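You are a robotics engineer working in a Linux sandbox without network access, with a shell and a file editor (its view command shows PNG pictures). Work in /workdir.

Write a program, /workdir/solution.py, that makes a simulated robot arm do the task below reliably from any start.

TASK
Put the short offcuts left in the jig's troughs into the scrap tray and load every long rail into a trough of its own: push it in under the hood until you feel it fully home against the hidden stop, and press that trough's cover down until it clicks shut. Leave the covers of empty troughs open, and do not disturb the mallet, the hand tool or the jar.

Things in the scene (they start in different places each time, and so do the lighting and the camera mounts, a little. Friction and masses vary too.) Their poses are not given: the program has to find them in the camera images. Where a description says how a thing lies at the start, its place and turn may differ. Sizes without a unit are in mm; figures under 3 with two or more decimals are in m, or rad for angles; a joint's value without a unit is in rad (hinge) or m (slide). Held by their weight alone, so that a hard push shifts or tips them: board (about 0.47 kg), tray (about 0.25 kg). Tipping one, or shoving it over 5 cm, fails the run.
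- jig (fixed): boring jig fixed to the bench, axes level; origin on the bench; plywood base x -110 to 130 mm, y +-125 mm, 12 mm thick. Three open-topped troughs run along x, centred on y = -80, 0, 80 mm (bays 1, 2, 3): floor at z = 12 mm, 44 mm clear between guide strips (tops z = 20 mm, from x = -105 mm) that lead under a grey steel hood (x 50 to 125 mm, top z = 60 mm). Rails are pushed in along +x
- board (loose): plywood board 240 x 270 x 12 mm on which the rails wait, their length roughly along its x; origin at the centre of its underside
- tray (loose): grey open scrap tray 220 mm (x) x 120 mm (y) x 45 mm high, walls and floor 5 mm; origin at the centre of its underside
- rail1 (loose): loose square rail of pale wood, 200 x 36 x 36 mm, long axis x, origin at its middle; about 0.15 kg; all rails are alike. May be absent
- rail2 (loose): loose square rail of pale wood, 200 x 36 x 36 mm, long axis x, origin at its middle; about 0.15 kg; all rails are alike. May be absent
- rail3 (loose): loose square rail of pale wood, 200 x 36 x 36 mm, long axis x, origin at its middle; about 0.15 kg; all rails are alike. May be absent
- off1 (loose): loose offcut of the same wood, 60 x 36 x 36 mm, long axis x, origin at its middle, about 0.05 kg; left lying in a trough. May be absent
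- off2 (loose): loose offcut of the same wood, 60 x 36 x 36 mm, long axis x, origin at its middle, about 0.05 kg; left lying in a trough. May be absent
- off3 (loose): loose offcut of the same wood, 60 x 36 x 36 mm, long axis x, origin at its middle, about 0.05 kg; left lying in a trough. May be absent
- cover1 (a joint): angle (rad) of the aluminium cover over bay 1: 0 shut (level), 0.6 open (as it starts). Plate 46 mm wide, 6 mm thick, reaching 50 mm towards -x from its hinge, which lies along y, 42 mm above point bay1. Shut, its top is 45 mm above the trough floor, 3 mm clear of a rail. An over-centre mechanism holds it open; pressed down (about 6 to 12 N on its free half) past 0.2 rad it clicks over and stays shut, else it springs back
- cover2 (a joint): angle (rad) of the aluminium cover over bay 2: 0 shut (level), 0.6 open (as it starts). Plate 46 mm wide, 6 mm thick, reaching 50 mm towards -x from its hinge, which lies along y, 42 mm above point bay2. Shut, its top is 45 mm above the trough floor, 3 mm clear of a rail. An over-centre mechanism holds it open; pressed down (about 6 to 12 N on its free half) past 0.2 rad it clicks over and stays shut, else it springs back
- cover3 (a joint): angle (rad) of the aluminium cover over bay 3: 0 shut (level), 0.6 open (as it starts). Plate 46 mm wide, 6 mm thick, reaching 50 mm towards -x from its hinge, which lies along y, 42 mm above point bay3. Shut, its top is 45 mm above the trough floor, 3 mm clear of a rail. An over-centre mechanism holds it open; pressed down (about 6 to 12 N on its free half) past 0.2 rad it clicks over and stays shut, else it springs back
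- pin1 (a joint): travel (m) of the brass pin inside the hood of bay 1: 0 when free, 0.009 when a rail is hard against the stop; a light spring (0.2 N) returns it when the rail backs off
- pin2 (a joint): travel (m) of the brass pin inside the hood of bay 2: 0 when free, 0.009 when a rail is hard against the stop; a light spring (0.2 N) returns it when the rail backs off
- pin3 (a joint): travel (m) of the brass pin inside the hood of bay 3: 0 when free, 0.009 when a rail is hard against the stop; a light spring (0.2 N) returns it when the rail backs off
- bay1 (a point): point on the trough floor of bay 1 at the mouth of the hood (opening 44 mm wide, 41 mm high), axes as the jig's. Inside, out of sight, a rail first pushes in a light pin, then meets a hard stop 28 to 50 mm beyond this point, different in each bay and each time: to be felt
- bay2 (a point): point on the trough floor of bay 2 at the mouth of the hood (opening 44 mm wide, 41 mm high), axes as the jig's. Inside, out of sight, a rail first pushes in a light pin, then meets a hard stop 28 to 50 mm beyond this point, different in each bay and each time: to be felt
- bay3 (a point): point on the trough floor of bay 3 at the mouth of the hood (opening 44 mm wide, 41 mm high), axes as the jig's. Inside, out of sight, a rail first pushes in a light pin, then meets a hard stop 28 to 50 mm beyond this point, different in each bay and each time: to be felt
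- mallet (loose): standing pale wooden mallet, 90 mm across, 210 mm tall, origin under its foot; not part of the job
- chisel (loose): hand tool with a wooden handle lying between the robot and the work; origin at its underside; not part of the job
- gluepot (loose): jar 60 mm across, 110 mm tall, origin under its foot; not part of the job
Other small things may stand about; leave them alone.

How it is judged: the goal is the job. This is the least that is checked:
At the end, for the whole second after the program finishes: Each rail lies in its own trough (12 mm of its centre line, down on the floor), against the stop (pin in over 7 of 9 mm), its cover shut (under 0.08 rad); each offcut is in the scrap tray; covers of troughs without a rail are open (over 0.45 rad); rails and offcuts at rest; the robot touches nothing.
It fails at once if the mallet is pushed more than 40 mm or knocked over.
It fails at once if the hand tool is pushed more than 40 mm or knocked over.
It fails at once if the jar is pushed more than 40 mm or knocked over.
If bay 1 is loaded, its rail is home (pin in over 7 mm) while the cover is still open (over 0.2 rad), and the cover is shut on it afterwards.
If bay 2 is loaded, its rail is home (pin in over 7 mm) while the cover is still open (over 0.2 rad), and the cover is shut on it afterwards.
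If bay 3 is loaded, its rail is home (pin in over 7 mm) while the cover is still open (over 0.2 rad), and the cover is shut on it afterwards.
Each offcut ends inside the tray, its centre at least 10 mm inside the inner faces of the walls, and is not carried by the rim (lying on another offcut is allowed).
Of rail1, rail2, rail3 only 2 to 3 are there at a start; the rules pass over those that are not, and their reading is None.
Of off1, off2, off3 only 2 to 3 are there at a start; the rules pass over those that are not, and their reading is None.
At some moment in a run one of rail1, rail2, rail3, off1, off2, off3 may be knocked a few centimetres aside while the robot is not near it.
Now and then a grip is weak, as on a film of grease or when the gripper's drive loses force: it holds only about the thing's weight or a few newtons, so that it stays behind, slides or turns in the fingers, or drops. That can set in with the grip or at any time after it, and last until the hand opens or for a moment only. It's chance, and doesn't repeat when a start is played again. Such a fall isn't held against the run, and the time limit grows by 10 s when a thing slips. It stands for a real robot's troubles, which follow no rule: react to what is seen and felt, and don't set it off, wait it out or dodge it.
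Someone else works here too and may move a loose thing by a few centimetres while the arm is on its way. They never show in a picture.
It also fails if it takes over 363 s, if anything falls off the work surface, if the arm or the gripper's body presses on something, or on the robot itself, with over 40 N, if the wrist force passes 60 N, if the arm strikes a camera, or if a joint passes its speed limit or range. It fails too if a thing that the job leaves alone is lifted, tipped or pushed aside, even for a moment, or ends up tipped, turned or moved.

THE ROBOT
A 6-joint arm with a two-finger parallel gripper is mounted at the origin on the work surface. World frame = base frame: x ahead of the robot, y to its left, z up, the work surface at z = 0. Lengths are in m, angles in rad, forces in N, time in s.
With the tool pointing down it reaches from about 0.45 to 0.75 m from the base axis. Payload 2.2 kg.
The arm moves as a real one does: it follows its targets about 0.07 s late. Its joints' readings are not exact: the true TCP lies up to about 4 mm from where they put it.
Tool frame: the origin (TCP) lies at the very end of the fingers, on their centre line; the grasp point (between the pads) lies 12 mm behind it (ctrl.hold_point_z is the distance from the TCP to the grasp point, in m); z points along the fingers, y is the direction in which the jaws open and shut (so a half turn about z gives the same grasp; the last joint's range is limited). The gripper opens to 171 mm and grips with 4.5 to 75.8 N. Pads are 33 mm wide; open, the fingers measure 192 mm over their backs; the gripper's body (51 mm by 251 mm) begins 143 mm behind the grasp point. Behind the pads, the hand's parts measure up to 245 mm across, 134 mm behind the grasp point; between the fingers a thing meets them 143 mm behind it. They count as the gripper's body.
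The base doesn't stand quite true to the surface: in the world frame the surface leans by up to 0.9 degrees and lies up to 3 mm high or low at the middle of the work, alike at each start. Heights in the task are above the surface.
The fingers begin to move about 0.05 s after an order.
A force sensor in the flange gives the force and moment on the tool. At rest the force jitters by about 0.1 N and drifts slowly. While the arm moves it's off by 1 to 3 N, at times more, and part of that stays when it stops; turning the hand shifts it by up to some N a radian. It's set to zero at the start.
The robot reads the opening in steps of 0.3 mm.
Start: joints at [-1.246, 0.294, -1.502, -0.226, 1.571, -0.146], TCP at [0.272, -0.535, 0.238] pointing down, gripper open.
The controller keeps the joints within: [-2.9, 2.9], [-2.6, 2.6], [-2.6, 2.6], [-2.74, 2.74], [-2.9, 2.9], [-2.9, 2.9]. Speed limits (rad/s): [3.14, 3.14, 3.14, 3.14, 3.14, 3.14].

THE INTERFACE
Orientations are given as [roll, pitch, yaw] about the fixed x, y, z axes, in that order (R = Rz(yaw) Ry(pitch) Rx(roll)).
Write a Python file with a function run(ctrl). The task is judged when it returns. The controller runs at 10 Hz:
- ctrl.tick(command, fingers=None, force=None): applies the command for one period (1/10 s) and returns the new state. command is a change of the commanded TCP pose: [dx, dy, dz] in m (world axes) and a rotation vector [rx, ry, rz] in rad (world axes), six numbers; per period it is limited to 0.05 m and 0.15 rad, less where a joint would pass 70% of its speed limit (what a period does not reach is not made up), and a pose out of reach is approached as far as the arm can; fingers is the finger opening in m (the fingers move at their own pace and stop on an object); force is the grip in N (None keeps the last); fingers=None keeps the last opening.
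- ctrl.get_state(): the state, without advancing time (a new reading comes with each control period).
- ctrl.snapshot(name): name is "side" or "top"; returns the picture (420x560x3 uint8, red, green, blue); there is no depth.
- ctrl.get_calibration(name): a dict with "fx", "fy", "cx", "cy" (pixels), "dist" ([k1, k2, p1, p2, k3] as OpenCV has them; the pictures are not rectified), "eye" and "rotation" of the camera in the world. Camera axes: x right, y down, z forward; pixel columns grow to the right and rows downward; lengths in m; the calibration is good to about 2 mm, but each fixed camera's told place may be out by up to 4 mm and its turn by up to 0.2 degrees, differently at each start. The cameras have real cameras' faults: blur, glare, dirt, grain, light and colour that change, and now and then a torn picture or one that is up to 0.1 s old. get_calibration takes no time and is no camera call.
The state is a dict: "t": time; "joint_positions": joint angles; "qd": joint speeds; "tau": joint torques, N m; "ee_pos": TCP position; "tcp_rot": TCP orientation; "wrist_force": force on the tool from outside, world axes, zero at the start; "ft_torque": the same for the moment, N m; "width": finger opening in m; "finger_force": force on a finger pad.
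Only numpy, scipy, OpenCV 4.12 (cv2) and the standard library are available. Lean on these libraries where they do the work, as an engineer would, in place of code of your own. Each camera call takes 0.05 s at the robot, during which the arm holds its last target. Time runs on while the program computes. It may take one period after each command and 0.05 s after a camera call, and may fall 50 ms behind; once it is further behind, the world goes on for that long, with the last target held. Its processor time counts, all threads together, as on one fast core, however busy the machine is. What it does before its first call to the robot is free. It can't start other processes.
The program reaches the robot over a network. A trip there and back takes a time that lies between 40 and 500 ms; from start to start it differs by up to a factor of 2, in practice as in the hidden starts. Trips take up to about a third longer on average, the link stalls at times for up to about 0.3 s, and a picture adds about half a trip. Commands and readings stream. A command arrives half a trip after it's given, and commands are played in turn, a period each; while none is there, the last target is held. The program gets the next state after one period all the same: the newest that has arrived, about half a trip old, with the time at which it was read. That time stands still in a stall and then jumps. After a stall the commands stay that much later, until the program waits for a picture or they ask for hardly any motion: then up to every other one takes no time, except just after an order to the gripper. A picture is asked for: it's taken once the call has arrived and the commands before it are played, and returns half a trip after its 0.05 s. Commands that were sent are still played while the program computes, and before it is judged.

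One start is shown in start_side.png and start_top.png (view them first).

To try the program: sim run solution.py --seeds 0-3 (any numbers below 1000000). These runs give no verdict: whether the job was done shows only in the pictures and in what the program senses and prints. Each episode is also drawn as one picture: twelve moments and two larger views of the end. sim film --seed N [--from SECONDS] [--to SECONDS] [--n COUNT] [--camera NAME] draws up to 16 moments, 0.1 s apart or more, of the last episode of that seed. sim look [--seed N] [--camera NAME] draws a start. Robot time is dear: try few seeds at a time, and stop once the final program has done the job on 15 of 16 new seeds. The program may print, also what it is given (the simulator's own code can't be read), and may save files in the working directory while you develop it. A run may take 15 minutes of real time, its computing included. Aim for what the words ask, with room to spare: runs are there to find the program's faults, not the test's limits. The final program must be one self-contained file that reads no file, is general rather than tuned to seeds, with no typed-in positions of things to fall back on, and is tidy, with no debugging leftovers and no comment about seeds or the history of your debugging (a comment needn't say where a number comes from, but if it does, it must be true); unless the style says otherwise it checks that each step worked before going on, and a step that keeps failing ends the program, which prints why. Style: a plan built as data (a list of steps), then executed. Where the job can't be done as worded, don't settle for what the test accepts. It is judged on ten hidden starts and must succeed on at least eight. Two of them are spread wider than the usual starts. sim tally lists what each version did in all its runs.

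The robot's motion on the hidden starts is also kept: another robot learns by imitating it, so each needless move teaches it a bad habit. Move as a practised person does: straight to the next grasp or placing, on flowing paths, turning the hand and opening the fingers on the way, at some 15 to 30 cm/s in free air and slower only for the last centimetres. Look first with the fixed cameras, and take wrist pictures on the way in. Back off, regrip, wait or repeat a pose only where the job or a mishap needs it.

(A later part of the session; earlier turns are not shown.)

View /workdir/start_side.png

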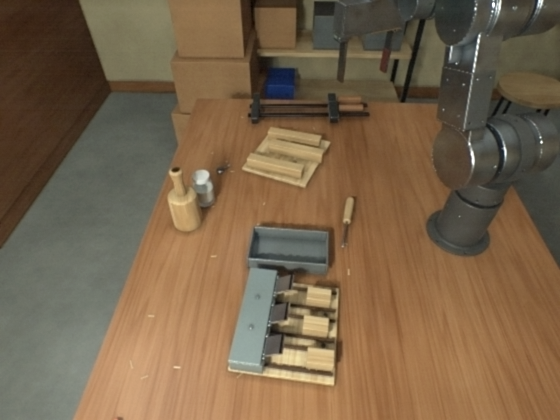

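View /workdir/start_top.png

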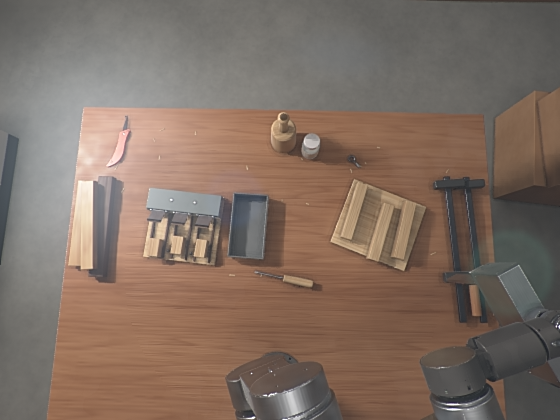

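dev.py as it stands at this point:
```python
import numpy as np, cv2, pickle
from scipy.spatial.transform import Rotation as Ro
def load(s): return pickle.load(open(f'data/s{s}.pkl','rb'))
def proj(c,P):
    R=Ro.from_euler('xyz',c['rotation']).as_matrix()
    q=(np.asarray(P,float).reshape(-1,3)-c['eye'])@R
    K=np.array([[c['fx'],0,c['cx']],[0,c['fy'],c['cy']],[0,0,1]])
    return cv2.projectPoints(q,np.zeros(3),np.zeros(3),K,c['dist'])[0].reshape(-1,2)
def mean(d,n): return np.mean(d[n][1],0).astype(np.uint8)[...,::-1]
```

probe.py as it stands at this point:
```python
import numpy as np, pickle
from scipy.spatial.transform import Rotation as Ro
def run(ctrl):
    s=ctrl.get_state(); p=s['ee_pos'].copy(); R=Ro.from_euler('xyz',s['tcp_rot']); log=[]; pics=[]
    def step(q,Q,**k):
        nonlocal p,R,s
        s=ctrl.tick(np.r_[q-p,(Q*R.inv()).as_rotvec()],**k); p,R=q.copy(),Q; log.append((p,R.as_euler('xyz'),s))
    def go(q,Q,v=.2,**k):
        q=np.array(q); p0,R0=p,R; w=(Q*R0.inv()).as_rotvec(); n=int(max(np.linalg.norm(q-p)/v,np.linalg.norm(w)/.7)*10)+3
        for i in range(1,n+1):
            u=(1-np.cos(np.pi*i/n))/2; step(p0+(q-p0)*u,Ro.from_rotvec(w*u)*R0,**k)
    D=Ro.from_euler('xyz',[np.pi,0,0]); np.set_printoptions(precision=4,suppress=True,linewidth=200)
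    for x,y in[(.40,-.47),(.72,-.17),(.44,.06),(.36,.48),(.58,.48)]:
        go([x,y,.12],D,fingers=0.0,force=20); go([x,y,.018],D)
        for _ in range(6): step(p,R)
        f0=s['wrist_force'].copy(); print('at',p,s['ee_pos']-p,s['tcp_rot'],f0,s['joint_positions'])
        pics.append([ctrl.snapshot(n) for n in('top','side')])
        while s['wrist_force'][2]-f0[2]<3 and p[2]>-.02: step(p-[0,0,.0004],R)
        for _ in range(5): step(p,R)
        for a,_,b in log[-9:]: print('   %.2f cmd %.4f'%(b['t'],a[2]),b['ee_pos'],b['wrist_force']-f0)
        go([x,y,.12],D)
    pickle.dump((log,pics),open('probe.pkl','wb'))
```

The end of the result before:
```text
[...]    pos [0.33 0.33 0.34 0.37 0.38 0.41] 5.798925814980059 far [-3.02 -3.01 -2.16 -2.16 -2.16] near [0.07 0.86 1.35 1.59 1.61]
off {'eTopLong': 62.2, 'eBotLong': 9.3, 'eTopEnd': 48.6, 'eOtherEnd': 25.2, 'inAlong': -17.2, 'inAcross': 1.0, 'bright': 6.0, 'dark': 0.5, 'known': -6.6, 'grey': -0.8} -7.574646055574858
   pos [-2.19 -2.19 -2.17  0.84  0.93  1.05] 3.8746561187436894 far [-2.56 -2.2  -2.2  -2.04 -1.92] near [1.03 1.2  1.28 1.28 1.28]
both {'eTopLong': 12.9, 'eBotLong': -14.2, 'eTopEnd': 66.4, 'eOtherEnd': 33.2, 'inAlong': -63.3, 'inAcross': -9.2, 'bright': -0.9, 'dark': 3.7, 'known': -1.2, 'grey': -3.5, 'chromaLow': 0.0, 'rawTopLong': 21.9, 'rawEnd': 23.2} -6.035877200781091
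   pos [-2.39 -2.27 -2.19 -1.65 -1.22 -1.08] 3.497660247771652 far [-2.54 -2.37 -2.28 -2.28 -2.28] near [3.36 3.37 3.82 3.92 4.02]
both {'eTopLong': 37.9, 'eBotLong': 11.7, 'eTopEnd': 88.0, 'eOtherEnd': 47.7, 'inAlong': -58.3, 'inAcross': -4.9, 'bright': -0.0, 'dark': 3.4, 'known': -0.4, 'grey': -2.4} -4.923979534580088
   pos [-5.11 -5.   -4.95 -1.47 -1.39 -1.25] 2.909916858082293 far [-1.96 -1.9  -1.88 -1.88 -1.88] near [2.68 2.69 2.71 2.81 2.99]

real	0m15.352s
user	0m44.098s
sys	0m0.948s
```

```bash
cd /workdir; python3 - <<'E'
import pickle
g=pickle.load(open('gt2.pkl','rb'))[0]; print(g[1],g[2],g[3])
r=max(g[2],key=lambda p:p[1])
s=open('probe.py').read(); s=s[:s.index('    for x,y in')]
s=s.replace("log=[]; pics=[]","log=[]; pics=[]\n    for i in range(12): s=ctrl.tick(np.zeros(6)); print(s['t'],s['ee_pos'],s['tcp_rot'],s['wrist_force'])\n    p=s['ee_pos'].copy(); R=Ro.from_euler('xyz',s['tcp_rot'])")
s+=f'''    def hold(n,**k):
        for _ in range(n): step(p,R,**k)
    def pic():
        hold(3); pics.append((s,[ctrl.snapshot(n) for n in('top','side')])); pickle.dump((log,pics),open('probe.pkl','wb'))
    x,y,yaw={r[0]-.027},{r[1]-.013},{r[3]}
    G=Ro.from_euler('xyz',[np.pi,0,yaw])
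    go([x,y,.1],G,fingers=.066,force=10); pic(); go([x,y,.02],G,.1); hold(10,fingers=0.02); print('closed',len(log))
    go([x,y,.18],G); pic(); go([.40,.3,.18],D); pic(); go([.45,.0,.18],Ro.from_euler('xyz',[np.pi,.2,0])); pic(); go([x,y,.18],G); go([x,y,.025],G,.1); hold(4); print('press',len(log))
    go([x,y,.016],G,.006); hold(5); hold(6,fingers=.06); go([x,y,.1],G); go([.5,.36,.09],D); pic(); go([.7,0,.1],D); pic(); go([.42,.05,.04],D); pic()
'''
open('probe2.py','w').write(s)
E
sim run probe2.py --seeds 0; python3 - <<'E'
from dev import *
log,pics=pickle.load(open('probe.pkl','rb')); np.set_printoptions(precision=2,suppress=True,linewidth=200)
for i,(p,r,s) in enumerate(log):
  if i<95 or 140<i<190 or i%4==0: print(i,round(s['t'],2),(p*1e3).round(1),((s['ee_pos']-p)*1e3).round(1),s['wrist_force'].round(1),s['ft_torque'],round(s['width']*1e3,1),round(s['finger_force'],1))
cv2.imwrite('z.png',np.vstack([np.hstack([pics[i][1][k] for i in(0,2,4)]) for k in(0,1)])[...,::-1])
E
```

View /workdir/z.png

```text
[array([ 0.567375  ,  0.27225   ,  0.        , -0.14173077,  0.        ,
        0.        ]), array([ 0.68225 , -0.004875,  0.      ,  0.0725  ,  0.      ,  0.      ]), array([ 0.470375  , -0.204875  ,  0.        ,  0.44194444,  0.        ,
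        0.        ])] [array([ 0.480875  , -0.200375  ,  0.03      ,  0.48319444,  0.        ,
        0.        ]), array([ 0.498875  , -0.284375  ,  0.03      ,  0.38194444,  0.        ,
        0.        ]), array([ 0.4235    , -0.11975   ,  0.03      ,  0.47194444,  0.        ,
        0.        ])] [array([ 0.4744729 ,  0.20166529,  0.03      , -0.14173077,  0.        ,
        0.        ]), array([ 0.50797662,  0.2807254 ,  0.03      , -0.14173077,  0.        ,
        0.        ]), array([ 0.49990147,  0.3657183 ,  0.03      , -0.14173077,  0.        ,
        0.        ])]
seed 0: ran (32.22 s)
  peaks (forces smoothed over 0.04 s; joint_speed as a share of its limit): {'wrist_N': 21.3, 'joint_speed': 0.43}
  printed:
    0.0167 [ 0.27034181 -0.52937731  0.23218531] [-3.13919674  0.01550568 -1.10003146] [ 0.16897096 -0.03062498  0.06720986]
    0.125 [ 0.27040411 -0.52934184  0.2322017 ] [-3.13913988  0.01547889 -1.09994984] [ 0.16603182 -0.11863669  0.10442543]
    0.2167 [ 0.27037661 -0.5293701   0.2322064 ] [-3.13916971  0.01545184 -1.09999377] [-0.15129331  0.05915216  0.0433547 ]
    0.3167 [ 0.27036898 -0.52937027  0.23220494] [-3.13916896  0.01545974 -1.100024  ] [-0.20586466 -0.31533869  0.10008707]
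    0.4167 [ 0.27039182 -0.52935723  0.23220558] [-3.13914935  0.01545958 -1.09997725] [-0.26378752 -0.2342459   0.00117963]
    0.5333 [ 0.27038149 -0.52936663  0.23221323] [-3.13915985  0.01544417 -1.09999325] [-0.23383614 -0.04670074 -0.01445451]
    0.6 [ 0.27038627 -0.52936197  0.23220645] [-3.13915526  0.01545636 -1.09998453] [-0.16131903 -0.46502956  0.0079441 ]
    0.7167 [ 0.27039631 -0.52936503  0.23222539] [-3.13915633  0.01541798 -1.09998294] [-0.10350627 -0.19103147  0.02344994]
    0.8167 [ 0.27037133 -0.52937056  0.2322096 ] [-3.1391752   0.0154535  -1.09999616] [-0.21941531 -0.56187508 -0.11563387]
    0.925 [ 0.27037998 -0.52937084  0.23221639] [-3.13917743  0.01544173 -1.09999646] [-0.0768527  -0.2337392  -0.12915681]
    1.0333 [ 0.2703829  -0.52936276  0.23220381] [-3.13915426  0.0154617  -1.09999515] [ 0.01974036 -0.20153911  0.09171937]
    1.1083 [ 0.27037816 -0.529373    0.23221895] [-3.13917234  0.0154345  -1.09999357] [ 0.07372093 -0.28830576 -0.08820153]
    closed 48
    press 141
seed 0 drawn, picture: /workdir/pics/film_22_0.png
1 run
0 1.23 [ 270.9 -527.8  231.7] [-0.5 -1.5  0.5] [-0.1 -0.5 -0.2] [-0.02 -0.   -0.01] 171.3 0.0
1 1.31 [ 272.4 -523.1  230.1] [-2.  -6.2  2.1] [-0.  -0.2  0.2] [-0.01 -0.01 -0.01] 171.3 0.0
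2 1.43 [ 274.8 -515.4  227.6] [ -4.3 -13.9   5.1] [-0.3 -0.5 -0.7] [ 0.    0.05 -0.  ] 166.1 0.0
3 1.53 [ 278.2 -504.8  224. ] [ -5.9 -23.5  10.2] [-1.2 -0.2  0.1] [-0.05  0.05  0.01] 154.7 0.0
4 1.62 [ 282.4 -491.5  219.6] [ -7.9 -31.7  13.8] [-0.6  0.2  0.9] [-0.03  0.06 -0.  ] 142.9 0.0
5 1.72 [ 287.5 -475.6  214.3] [-10.2 -39.3  16.7] [-0.4  0.6 -0.2] [-0.03  0.07 -0.  ] 131.5 0.0
6 1.82 [ 293.2 -457.5  208.2] [-11.8 -44.5  18.5] [-1.2 -0.2  0.3] [-0.02  0.07 -0.01] 117.7 0.0
7 1.93 [ 299.6 -437.3  201.5] [-13.5 -49.9  20.6] [-0.4  0.1 -0.1] [-0.02  0.09  0.01] 105.0 0.0
8 2.02 [ 306.6 -415.5  194.3] [-14.9 -54.7  22.4] [-1.3  0.  -0.8] [-0.02  0.1   0.01] 92.2 0.0
9 2.12 [ 314.  -392.3  186.5] [-16.2 -58.7  23.9] [-3.8 -0.1  0. ] [-0.01  0.12  0.02] 79.5 0.0
10 2.21 [ 321.6 -368.2  178.5] [-18.3 -65.4  26.4] [-5.6 -0.7  0.1] [-0.01  0.16  0.02] 69.7 0.0
11 2.33 [ 329.5 -343.5  170.3] [-17.8 -64.   26.1] [-3.7  0.5  0.5] [-0.03  0.17  0.03] 66.4 0.0
12 2.42 [ 337.4 -318.6  162. ] [-18.1 -65.3  26.7] [-4.4 -0.6 -1.1] [-0.03  0.16  0.02] 66.1 0.0
13 2.53 [ 345.3 -293.9  153.7] [-17.5 -63.5  26.4] [-8.1 -1.4  0.3] [-0.02  0.2   0.03] 66.1 0.0
14 2.62 [ 352.9 -269.8  145.7] [-17.9 -64.9  26.9] [-5.4 -2.1 -0.4] [-0.03  0.21  0.05] 66.1 0.0
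15 2.73 [ 360.3 -246.6  138. ] [-17.3 -63.4  26.5] [-5.3 -0.9 -2.1] [-0.05  0.22  0.04] 66.1 0.0
16 2.83 [ 367.2 -224.8  130.7] [-15.8 -58.9  25.1] [-6.3 -1.2 -0.4] [-0.06  0.24  0.04] 66.1 0.0
17 2.92 [ 373.6 -204.7  124. ] [-15.3 -57.5  24.7] [-5.5 -3.1 -0.6] [-0.07  0.25  0.06] 66.1 0.0
18 3.03 [ 379.4 -186.5  117.9] [-13.4 -51.4  22.8] [-6.8 -4.2  1.5] [-0.07  0.26  0.07] 66.1 0.0
19 3.12 [ 384.5 -170.6  112.6] [-12.4 -48.2  21.8] [-7.9 -3.7 -1.3] [-0.11  0.31  0.08] 66.1 0.0
20 3.21 [ 388.7 -157.3  108.2] [-11.1 -45.7  21.5] [-8.5 -4.8 -0.3] [-0.08  0.29  0.09] 66.1 0.0
21 3.33 [ 392.1 -146.7  104.6] [ -8.2 -36.4  18.4] [-7.2 -6.  -0.9] [-0.12  0.31  0.09] 66.1 0.0
22 3.43 [ 394.5 -139.   102.1] [ -5.7 -28.5  15.7] [-9.  -5.1  0.4] [-0.16  0.35  0.08] 66.1 0.0
23 3.52 [ 396.  -134.3  100.5] [ -3.6 -22.4  13.6] [-8.1 -5.2 -1.2] [-0.14  0.34  0.09] 66.1 0.0
24 3.62 [ 396.5 -132.7  100. ] [ -1.2 -15.   10.6] [-9.2 -6.3 -1.6] [-0.2   0.34  0.1 ] 66.1 0.0
25 3.73 [ 396.5 -132.7  100. ] [ 0.6 -9.   7.9] [-9.7 -6.1 -0.7] [-0.19  0.35  0.1 ] 66.1 0.0
26 3.82 [ 396.5 -132.7  100. ] [ 1.4 -6.1  6.7] [-8.3 -5.9 -0.4] [-0.17  0.34  0.09] 66.1 0.0
27 3.91 [ 396.5 -132.7  100. ] [ 1.8 -5.5  6.5] [-8.7 -5.8 -0.5] [-0.17  0.34  0.1 ] 66.1 0.0
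28 4.6 [ 396.5 -132.7   98. ] [ 1.7 -5.5  8.2] [-8.8 -5.8 -0.4] [-0.18  0.34  0.1 ] 66.1 0.0
29 4.71 [ 396.5 -132.7   92.4] [ 1.9 -5.5 13.9] [-9.2 -6.   0.1] [-0.19  0.37  0.1 ] 66.1 0.0
30 4.8 [ 396.5 -132.7   83.5] [ 2.4 -5.8 21.7] [-9.4 -6.1 -0.3] [-0.19  0.38  0.09] 66.1 0.0
31 4.9 [ 396.5 -132.7   72.4] [ 2.6 -5.9 27.9] [-8.7 -6.4  0.5] [-0.23  0.36  0.09] 66.1 0.0
32 5.01 [ 396.5 -132.7   60. ] [ 2.3 -5.7 30.6] [-8.6 -6.6  0.1] [-0.21  0.39  0.1 ] 66.1 0.0
33 5.1 [ 396.5 -132.7   47.6] [ 2.  -5.6 32.8] [-9.4 -6.2 -1.3] [-0.23  0.28  0.1 ] 66.1 0.0
34 5.21 [ 396.5 -132.7   36.5] [ 2.7 -5.9 33.1] [-8.4 -7.4  0.6] [-0.26  0.3   0.09] 66.1 0.0
35 5.31 [ 396.5 -132.7   27.6] [ 2.4 -5.6 29.1] [-8.2 -6.8 -1.3] [-0.21  0.34  0.09] 66.1 0.0
36 5.4 [ 396.5 -132.7   22. ] [ 1.9 -5.2 23.5] [-9.4 -5.1 -1.5] [-0.17  0.32  0.1 ] 66.1 0.0
37 5.5 [ 396.5 -132.7   20. ] [ 1.7 -5.1 15.5] [-9.2 -6.  -0.4] [-0.16  0.29  0.1 ] 66.1 0.0
38 5.57 [ 396.5 -132.7   20. ] [ 1.2 -5.  10.5] [-9.9 -6.6 -0.6] [-0.21  0.41  0.09] 66.1 0.0
39 5.71 [ 396.5 -132.7   20. ] [ 1.4 -4.8  5.4] [-8.4 -5.9 -0.5] [-0.13  0.33  0.09] 66.1 0.0
40 5.8 [ 396.5 -132.7   20. ] [ 1.8 -5.2  5.6] [-8.7 -5.8 -0.1] [-0.19  0.33  0.09] 60.8 0.0
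41 5.9 [ 396.5 -132.7   20. ] [ 2.1 -5.5  6.3] [-8.8 -6.3 -0.1] [-0.2   0.34  0.09] 49.0 0.0
42 6.01 [ 396.5 -132.7   20. ] [ 2.1 -5.4  6.4] [-9.5 -5.4 -0.2] [-0.13  0.49  0.  ] 36.0 11.2
43 6.09 [ 396.5 -132.7   20. ] [ 2.  -5.4  6.4] [-8.4 -6.  -0.9] [-0.24  0.28  0.1 ] 36.0 10.0
44 6.21 [ 396.5 -132.7   20. ] [ 2.  -5.4  6.4] [-8.5 -5.9 -0.8] [-0.24  0.25  0.08] 36.0 10.0
45 6.28 [ 396.5 -132.7   20. ] [ 2.  -5.4  6.4] [-8.8 -5.9 -0.8] [-0.25  0.26  0.08] 36.0 10.0
46 6.41 [ 396.5 -132.7   20. ] [ 2.  -5.4  6.4] [-8.3 -5.9 -0.5] [-0.25  0.23  0.09] 36.0 10.0
47 6.5 [ 396.5 -132.7   20. ] [ 2.  -5.3  6.4] [-8.2 -5.7 -0.3] [-0.24  0.21  0.08] 36.0 10.0
48 6.58 [ 396.5 -132.7   23.9] [ 2.  -5.4  2.5] [-8.1 -5.8 -0.1] [-0.24  0.21  0.08] 36.0 10.0
49 6.7 [ 396.5 -132.7   35.3] [ 2.  -5.3 -8.8] [-8.2 -5.8 -0.2] [-0.21  0.21  0.08] 36.0 10.0
50 6.8 [ 396.5 -132.7   53. ] [  0.4  -4.6 -25.7] [-9.5 -5.8 -2.8] [-0.22  0.43  0.09] 36.0 10.0
51 6.91 [ 396.5 -132.7   75.3] [ -1.7  -3.4 -40.6] [-10.   -4.8  -2.7] [-0.16  0.4   0.1 ] 36.0 10.0
52 7.01 [ 396.5 -132.7  100. ] [ -1.3  -3.7 -49.3] [-8.9 -6.1 -2.4] [-0.2   0.35  0.1 ] 36.0 10.0
53 7.1 [ 396.5 -132.7  124.7] [ -1.   -4.  -54.4] [-8.6 -5.7 -2. ] [-0.26  0.39  0.09] 36.0 10.0
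54 7.2 [ 396.5 -132.7  147. ] [ -0.4  -4.4 -52.1] [-9.2 -6.1 -2.2] [-0.27  0.36  0.09] 36.0 10.0
55 7.31 [ 396.5 -132.7  164.7] [  0.1  -4.7 -42.2] [-8.5 -6.1 -1.9] [-0.3   0.38  0.09] 36.0 10.0
56 7.41 [ 396.5 -132.7  176.1] [  0.5  -4.9 -29.8] [-9.4 -5.5 -1.2] [-0.28  0.39  0.11] 36.0 10.0
57 7.49 [ 396.5 -132.7  180. ] [  0.9  -4.8 -17. ] [-8.3 -4.5  0.3] [-0.11  0.26  0.1 ] 36.0 10.0
58 7.6 [ 396.5 -132.7  180. ] [ 1.  -4.9 -1.5] [-8.1 -5.3 -1.3] [-0.17  0.27  0.09] 36.0 10.0
59 7.69 [ 396.5 -132.7  180. ] [ 1.2 -5.   5.2] [-8.3 -4.9 -0.2] [-0.14  0.27  0.09] 36.0 10.0
60 7.81 [ 396.5 -132.7  180. ] [ 0.5 -4.8  5.6] [-8.5 -5.4 -2.3] [-0.2   0.4   0.09] 36.0 10.0
61 8.49 [ 396.5 -130.9  180. ] [ 1.7 -7.2  6.2] [-8.7 -5.9 -1.8] [-0.21  0.39  0.1 ] 36.0 10.0
62 8.6 [ 396.6 -125.4  180. ] [  1.7 -12.7   6.2] [-8.9 -6.  -1.6] [-0.23  0.37  0.09] 36.0 10.0
63 8.69 [ 396.6 -116.3  180. ] [  1.8 -20.7   6.2] [-9.  -6.1 -2. ] [-0.22  0.37  0.1 ] 36.0 10.0
64 8.78 [ 396.7 -103.8  180. ] [  2.  -29.2   6.4] [-7.4 -6.  -1.6] [-0.22  0.33  0.1 ] 36.0 10.0
65 8.89 [396.9 -88.  180. ] [  1.7 -35.5   6.2] [-9.1 -5.3 -2. ] [-0.07  0.38  0.1 ] 36.0 10.0
66 8.98 [397.  -69.4 180. ] [  1.5 -47.1   6.4] [-9.4 -8.7 -0.8] [-0.5   0.4   0.08] 36.0 10.0
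67 9.08 [397.2 -48.1 180. ] [  1.6 -54.2   6.4] [-10.2  -7.6  -1.1] [-0.33  0.39  0.09] 36.0 10.0
68 9.2 [397.4 -24.6 180. ] [  1.7 -57.2   6.6] [-8.4 -6.8 -2.3] [-0.21  0.35  0.1 ] 36.0 10.0
69 9.28 [397.6   0.8 180. ] [  1.6 -67.7   6.7] [-8.4 -6.3 -1.1] [-0.27  0.35  0.08] 36.0 10.0
70 9.39 [397.8  27.6 180. ] [  1.6 -68.4   6.8] [-9.9 -5.9 -0.9] [-0.2   0.36  0.09] 36.0 10.0
71 9.45 [398.   55.4 180. ] [  1.5 -82.1   6.8] [-8.4 -6.  -0.7] [-0.28  0.39  0.07] 36.0 10.0
72 9.57 [398.2  83.6 180. ] [  1.4 -78.    6.8] [-7.3 -5.3 -2. ] [-0.18  0.33  0.08] 36.0 10.0
73 9.69 [398.5 111.9 180. ] [  0.2 -81.7   6.1] [ -7.6 -11.4  -2.3] [-0.97  0.36  0.04] 36.0 10.0
74 9.79 [398.7 139.6 180. ] [  0.4 -81.5   6.3] [-8.9 -4.5 -1.4] [-0.24  0.34  0.09] 36.0 10.0
75 9.9 [398.9 166.4 180. ] [  0.4 -77.3   6.3] [-9.4 -3.3 -2.4] [-0.12  0.34  0.08] 36.0 10.0
76 10.0 [399.1 191.8 180. ] [  0.2 -74.6   6.2] [-8.2 -2.4 -2.7] [-0.09  0.36  0.08] 36.0 10.0
77 10.08 [399.3 215.3 180. ] [  0.1 -75.2   6.1] [-7.9 -2.6 -1.7] [-0.05  0.37  0.07] 36.0 10.0
78 10.18 [399.5 236.6 180. ] [  0.  -72.1   5.9] [-8.6 -2.4 -1.7] [-0.08  0.36  0.07] 36.0 10.0
79 10.3 [399.6 255.3 180. ] [ -0.  -59.7   5.7] [-7.8 -3.8 -1. ] [-0.05  0.36  0.08] 36.0 10.0
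80 10.39 [399.8 271.  180. ] [ -0.1 -54.5   5.5] [-7.9 -2.3 -2.5] [-0.01  0.37  0.07] 36.0 10.0
81 10.5 [399.9 283.5 180. ] [ -0.1 -44.9   5.3] [-7.6 -3.3 -0.6] [-0.02  0.36  0.07] 36.0 10.0
82 10.59 [399.9 292.6 180. ] [ -0.1 -37.7   5.1] [-7.5 -2.3 -1.2] [0.02 0.35 0.06] 36.0 10.0
83 10.69 [400.  298.1 180. ] [ -0.1 -28.5   5. ] [-6.7 -2.6 -0.6] [0.04 0.34 0.07] 36.0 10.0
84 10.78 [400. 300. 180.] [ -0.  -19.5   4.9] [-8.6 -2.9 -1.5] [0.06 0.34 0.07] 36.0 10.0
85 10.89 [400. 300. 180.] [  0.4 -10.7   5.1] [-7.2 -2.6 -1.7] [0.03 0.34 0.06] 36.0 10.0
86 10.99 [400. 300. 180.] [ 1.1 -6.4  5.6] [-7.5 -1.9 -2.2] [0.04 0.34 0.06] 36.0 10.0
87 11.09 [400. 300. 180.] [ 1.4 -5.4  5.9] [-7.6 -2.7 -2. ] [-0.03  0.34  0.07] 36.0 10.0
88 11.8 [400.4 297.7 180. ] [ 1.3 -3.2  6.2] [-7.4 -2.8 -2. ] [-0.08  0.33  0.06] 36.0 10.0
89 11.91 [401.5 291.  180. ] [0.2 3.6 6.2] [-7.9 -2.7 -2. ] [-0.05  0.35  0.07] 36.0 10.0
90 12.0 [403.3 279.9 180. ] [-0.6 13.1  6.6] [-7.2 -3.  -2.4] [-0.07  0.3   0.07] 36.0 10.0
91 12.11 [405.8 264.9 180. ] [-2.1 22.   6.8] [-7.  -1.9 -1.4] [0.02 0.28 0.06] 36.0 10.0
92 12.21 [408.9 246.4 180. ] [-3.8 29.5  6.4] [-7.5 -2.7 -1.2] [-0.01  0.29  0.06] 36.0 10.0
93 12.28 [412.5 225.  180. ] [-5.8 41.5  6.5] [-8.1 -0.7 -1.9] [0.02 0.32 0.07] 36.0 10.0
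94 12.4 [416.4 201.3 180. ] [-5.9 43.4  6.7] [-8.6 -1.5 -2.7] [-0.03  0.25  0.07] 36.0 10.0
96 12.6 [425. 150. 180.] [-7.1 50.6  6.9] [-6.6 -0.9 -0.2] [-0.04  0.15  0.07] 36.0 10.0
100 13.01 [441.1  53.6 180. ] [-6.2 42.6  7.2] [-6.9 -4.1 -0.8] [-0.06  0.05  0.08] 36.0 10.0
104 13.4 [449.6   2.3 180. ] [-2.2 17.2  6.7] [-7.5 -2.7 -0.9] [-0.11 -0.03  0.09] 36.0 10.0
108 13.79 [450.   0. 180.] [ 1.6 -5.2  6.2] [-7.5 -2.9 -0.7] [-0.09 -0.09  0.09] 36.0 10.0
112 14.76 [431.5 -45.9 180. ] [17.  31.9  5.8] [-7.4 -2.3 -0.6] [-0.02 -0.07  0.06] 36.0 10.0
116 15.17 [ 401.6 -120.1  180. ] [17.7 33.8  6.9] [-9.4 -3.  -0.9] [-0.14  0.19  0.1 ] 36.0 10.0
120 15.57 [ 396.5 -132.7  175.3] [ 1.6 -5.2 11.7] [-8.5 -5.9 -2. ] [-0.2   0.38  0.09] 36.0 10.0
124 15.97 [ 396.5 -132.7  141.2] [ 1.9 -5.5 29.4] [-8.7 -5.2 -1.6] [-0.2   0.36  0.1 ] 36.0 10.0
128 16.38 [ 396.5 -132.7   89. ] [ 2.2 -5.6 37.4] [-9.2 -6.8 -1.6] [-0.21  0.36  0.1 ] 36.0 10.0
132 16.77 [ 396.5 -132.7   43.1] [ 3.1 -5.9 34.3] [-8.9 -5.6 -1.4] [-0.16  0.29  0.1 ] 36.0 10.0
136 17.18 [ 396.5 -132.7   25. ] [ 2.5 -5.7 12.5] [-9.5 -5.5 -2.1] [-0.21  0.39  0.1 ] 36.0 10.0
140 17.57 [ 396.5 -132.7   25. ] [ 2.1 -5.4  6.3] [-9.3 -6.2 -2.6] [-0.25  0.4   0.09] 36.0 10.0
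141 17.68 [ 396.5 -132.7   24.9] [ 2.1 -5.4  6.5] [-9.5 -6.3 -2.2] [-0.24  0.38  0.1 ] 36.0 10.0
142 17.78 [ 396.5 -132.7   24.7] [ 2.  -5.3  6.7] [-9.2 -6.3 -2.1] [-0.24  0.39  0.1 ] 36.0 10.0
143 17.88 [ 396.5 -132.7   24.3] [ 1.9 -5.3  7. ] [-9.2 -6.1 -2.3] [-0.23  0.39  0.1 ] 36.0 10.0
144 17.98 [ 396.5 -132.7   23.8] [ 2.1 -5.4  7.7] [-9.3 -5.9 -1.9] [-0.22  0.39  0.1 ] 36.0 10.0
145 18.08 [ 396.5 -132.7   23.2] [ 2.3 -5.5  8.2] [-8.5 -5.9 -1.7] [-0.21  0.36  0.1 ] 36.0 10.0
146 18.17 [ 396.5 -132.7   22.5] [ 2.1 -5.4  8.3] [-8.6 -5.7 -1.9] [-0.21  0.37  0.1 ] 36.0 10.0
147 18.27 [ 396.5 -132.7   21.7] [ 1.9 -5.4  8.2] [-8.9 -6.  -1.8] [-0.22  0.38  0.09] 36.0 10.0
148 18.36 [ 396.5 -132.7   20.9] [ 1.9 -5.4  8.4] [-8.8 -6.2 -1.4] [-0.23  0.37  0.09] 36.0 10.0
149 18.47 [ 396.5 -132.7   20.1] [ 1.8 -5.4  8.4] [-8.6 -6.3 -1.7] [-0.22  0.37  0.09] 36.0 10.0
150 18.57 [ 396.5 -132.7   19.3] [ 1.8 -5.4  8.3] [-8.8 -5.9 -0.9] [-0.21  0.37  0.08] 36.0 10.0
151 18.68 [ 396.5 -132.7   18.5] [ 1.8 -5.4  8.2] [-9.2 -5.6 -1.4] [-0.2   0.38  0.1 ] 36.0 10.0
152 18.75 [ 396.5 -132.7   17.8] [ 2.2 -5.6  8.7] [-10.   -5.7   2.1] [-0.04  0.67  0.11] 36.0 10.0
153 18.85 [ 396.5 -132.7   17.2] [ 3.  -6.1  9.2] [-11.3  -4.5   8.3] [0.29 1.11 0.04] 36.0 10.0
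154 18.98 [ 396.5 -132.7   16.7] [ 3.9 -6.7  9.6] [-14.1  -4.1  15.6] [0.64 1.82 0.15] 36.0 10.0
155 19.07 [ 396.5 -132.7   16.3] [ 4.5 -7.1  9.9] [-14.4  -3.9  18.4] [0.68 1.94 0.17] 36.0 10.0
156 19.18 [ 396.5 -132.7   16.1] [ 4.8 -7.1  9.8] [-14.3  -3.4  18.9] [0.72 1.75 0.17] 36.0 10.0
157 19.27 [ 396.5 -132.7   16. ] [ 4.9 -7.1  9.6] [-13.9  -2.9  18.6] [0.8  1.68 0.18] 36.0 10.0
158 19.38 [ 396.5 -132.7   16. ] [ 5.  -7.   9.3] [-14.   -2.9  18.4] [0.84 1.65 0.17] 36.0 10.0
159 19.48 [ 396.5 -132.7   16. ] [ 5.  -7.   9.1] [-14.2  -2.4  19.2] [0.93 1.76 0.18] 36.0 10.0
160 19.58 [ 396.5 -132.7   16. ] [ 5.  -7.   9.1] [-14.2  -2.4  19.8] [0.96 1.82 0.18] 36.0 10.0
161 19.64 [ 396.5 -132.7   16. ] [ 5.  -7.   9.1] [-14.4  -2.2  20.1] [0.97 1.83 0.19] 36.0 10.0
162 19.77 [ 396.5 -132.7   16. ] [ 5.  -7.   9.1] [-14.4  -2.5  19.9] [0.97 1.83 0.19] 36.0 10.0
163 19.87 [ 396.5 -132.7   16. ] [ 5.  -7.   9.1] [-14.2  -2.7  20.1] [0.96 1.83 0.18] 36.0 10.0
164 19.98 [ 396.5 -132.7   16. ] [ 5.  -7.   9.1] [-14.3  -2.6  19.9] [0.97 1.83 0.18] 36.0 10.0
165 20.08 [ 396.5 -132.7   16. ] [ 2.3 -5.9  6.8] [-10.5  -5.8  -2.7] [-0.21  0.55  0.1 ] 41.2 0.0
166 20.17 [ 396.5 -132.7   16. ] [ 2.3 -5.8  6.6] [-8.8 -6.4  0.1] [-0.24  0.33  0.1 ] 50.7 0.0
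167 20.27 [ 396.5 -132.7   16. ] [ 2.1 -5.6  6.5] [-8.7 -6.4 -0.4] [-0.22  0.34  0.09] 58.9 0.0
168 20.38 [ 396.5 -132.7   16. ] [ 2.  -5.4  6.4] [-8.7 -6.3 -0.5] [-0.19  0.33  0.1 ] 59.8 0.0
169 20.48 [ 396.5 -132.7   20.2] [ 1.9 -5.4  2.2] [-8.6 -6.1 -0.3] [-0.19  0.31  0.09] 59.8 0.0
170 20.56 [ 396.5 -132.7   31.8] [ 1.9 -5.4 -9.5] [-8.4 -6.1 -0.3] [-0.18  0.31  0.09] 59.8 0.0
171 20.68 [ 396.5 -132.7   48.7] [ -0.2  -4.2 -26.1] [-8.8 -6.  -2.1] [-0.18  0.39  0.09] 59.8 0.0
172 20.78 [ 396.5 -132.7   67.3] [ -1.6  -3.4 -37.6] [-10.6  -6.2  -1.9] [-0.16  0.38  0.1 ] 59.8 0.0
173 20.86 [ 396.5 -132.7   84.2] [ -1.3  -3.8 -43.4] [-9.2 -7.2 -1.6] [-0.29  0.37  0.1 ] 59.8 0.0
174 20.98 [ 396.5 -132.7   95.8] [ -0.2  -4.3 -33. ] [-7.9 -7.2 -1.6] [-0.23  0.32  0.09] 59.8 0.0
175 21.06 [ 396.5 -132.7  100. ] [  0.8  -4.7 -20.9] [-8.8 -6.6 -0. ] [-0.18  0.29  0.09] 59.8 0.0
176 21.14 [ 396.8 -131.2  100. ] [ 1.1 -6.4 -6.9] [-8.5 -4.   1. ] [-0.1   0.3   0.09] 59.8 0.0
177 21.27 [ 397.8 -126.6   99.9] [  0.9 -11.5   5.8] [-7.5 -5.   1.4] [-0.13  0.22  0.09] 59.8 0.0
178 21.36 [ 399.4 -118.9   99.7] [ -1.3 -18.6   7.2] [-8.5 -5.4  0.9] [-0.17  0.29  0.09] 59.8 0.0
179 21.48 [ 401.6 -108.4   99.5] [ -3.3 -25.7   6.1] [-9.  -6.1 -0.3] [-0.19  0.33  0.09] 59.8 0.0
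180 21.58 [404.4 -95.   99.2] [ -4.6 -31.9   5.7] [-9.2 -5.5 -0.6] [-0.2   0.3   0.11] 59.8 0.0
181 21.68 [407.8 -79.   98.9] [ -6.1 -38.2   5.7] [-8.6 -5.1 -0.3] [-0.2   0.31  0.1 ] 59.8 0.0
182 21.78 [411.7 -60.6  98.5] [ -7.2 -44.3   5.9] [-8.3 -4.6 -0.2] [-0.19  0.32  0.09] 59.8 0.0
183 21.88 [416.  -40.   98.1] [ -8.7 -51.3   6.1] [-8.7 -6.6 -0. ] [-0.22  0.33  0.1 ] 59.8 0.0
184 21.98 [420.7 -17.5  97.7] [ -9.6 -56.7   6.7] [-9.4 -6.   0.5] [-0.2   0.34  0.09] 59.8 0.0
185 22.07 [425.8   6.7  97.2] [-11.3 -62.9   6.7] [-8.  -6.   1.1] [-0.21  0.31  0.09] 59.8 0.0
186 22.15 [431.2  32.3  96.7] [-13.6 -70.6   6.4] [-8.9 -5.5 -1.3] [-0.21  0.34  0.08] 59.8 0.0
187 22.15 [436.7  58.8  96.1] [-19.2 -97.1   6.9] [-8.9 -5.5 -1.3] [-0.21  0.34  0.08] 59.8 0.0
188 22.37 [442.5  86.   95.6] [-13.9 -72.7   6.5] [-8.8 -3.2 -0.8] [-0.15  0.32  0.08] 59.8 0.0
189 22.47 [448.2 113.6  95. ] [-16.7 -84.4   6.4] [-9.6 -5.5 -0.3] [-0.2   0.35  0.11] 59.8 0.0
192 22.77 [465.3 195.   93.3] [-17.7 -92.8   7. ] [-8.8 -5.2  1. ] [-0.14  0.3   0.09] 59.8 0.0
196 23.17 [484.8 287.8  91.5] [-15.2 -78.5   5.6] [-9.2 -3.  -0.3] [-0.11  0.27  0.08] 59.8 0.0
200 23.54 [497.1 346.2  90.3] [-10.6 -54.2   3.9] [-6.9 -2.3 -0.6] [-0.06  0.28  0.06] 59.8 0.0
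204 23.98 [500. 360.  90.] [ -1.8 -12.6   2.6] [-7.  -2.8 -0.4] [-0.02  0.23  0.06] 59.8 0.0
208 25.08 [503.7 353.3  90.2] [-1.9  1.2  6.1] [-7.9 -2.5 -0.5] [-0.07  0.29  0.07] 59.8 0.0
212 25.52 [531.7 302.9  91.6] [-16.7  27.9   5.4] [-7.2 -3.  -1.3] [-0.02  0.31  0.07] 59.8 0.0
216 25.78 [579.7 216.6  94. ] [-43.9  77.3   4.1] [-7.7 -1.4 -0.5] [-0.05  0.29  0.06] 59.8 0.0
220 26.31 [633.5 119.7  96.7] [-53.   93.8   4. ] [-7.6 -2.1 -0.7] [-0.03  0.32  0.07] 59.8 0.0
224 26.72 [677.6  40.4  98.9] [-42.3  73.5   3.9] [-8.2 -3.  -0.4] [-0.08  0.28  0.07] 59.8 0.0
228 26.92 [699.1   1.7 100. ] [-39.8  68.6   3.6] [-7.5 -1.9 -1. ] [-0.1   0.28  0.07] 59.8 0.0
232 27.5 [700.   0. 100.] [ 0.1 -3.1  5.4] [-7.  -2.   0.3] [-0.09  0.24  0.07] 59.8 0.0
236 28.42 [663.5   6.5  92.2] [ 37.4 -11.7  13.8] [-8.  -2.6  0.3] [-0.09  0.27  0.04] 59.8 0.0
240 28.93 [572.9  22.7  72.8] [106.  -24.7  28.1] [-5.8 -2.6 -0.4] [-0.09  0.22  0.05] 59.8 0.0
244 29.36 [475.6  40.1  51.9] [115.1 -25.9  32.1] [-7.3 -3.5  0.3] [-0.07  0.25  0.06] 59.8 0.0
248 29.75 [422.4  49.6  40.5] [ 71.8 -17.8  23.7] [-7.9 -0.9  0.2] [-0.05  0.34  0.06] 59.8 0.0
252 30.15 [420.  50.  40.] [11.9 -6.9 11. ] [-8.5 -2.3 -0.2] [-0.01  0.36  0.06] 59.8 0.0
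```

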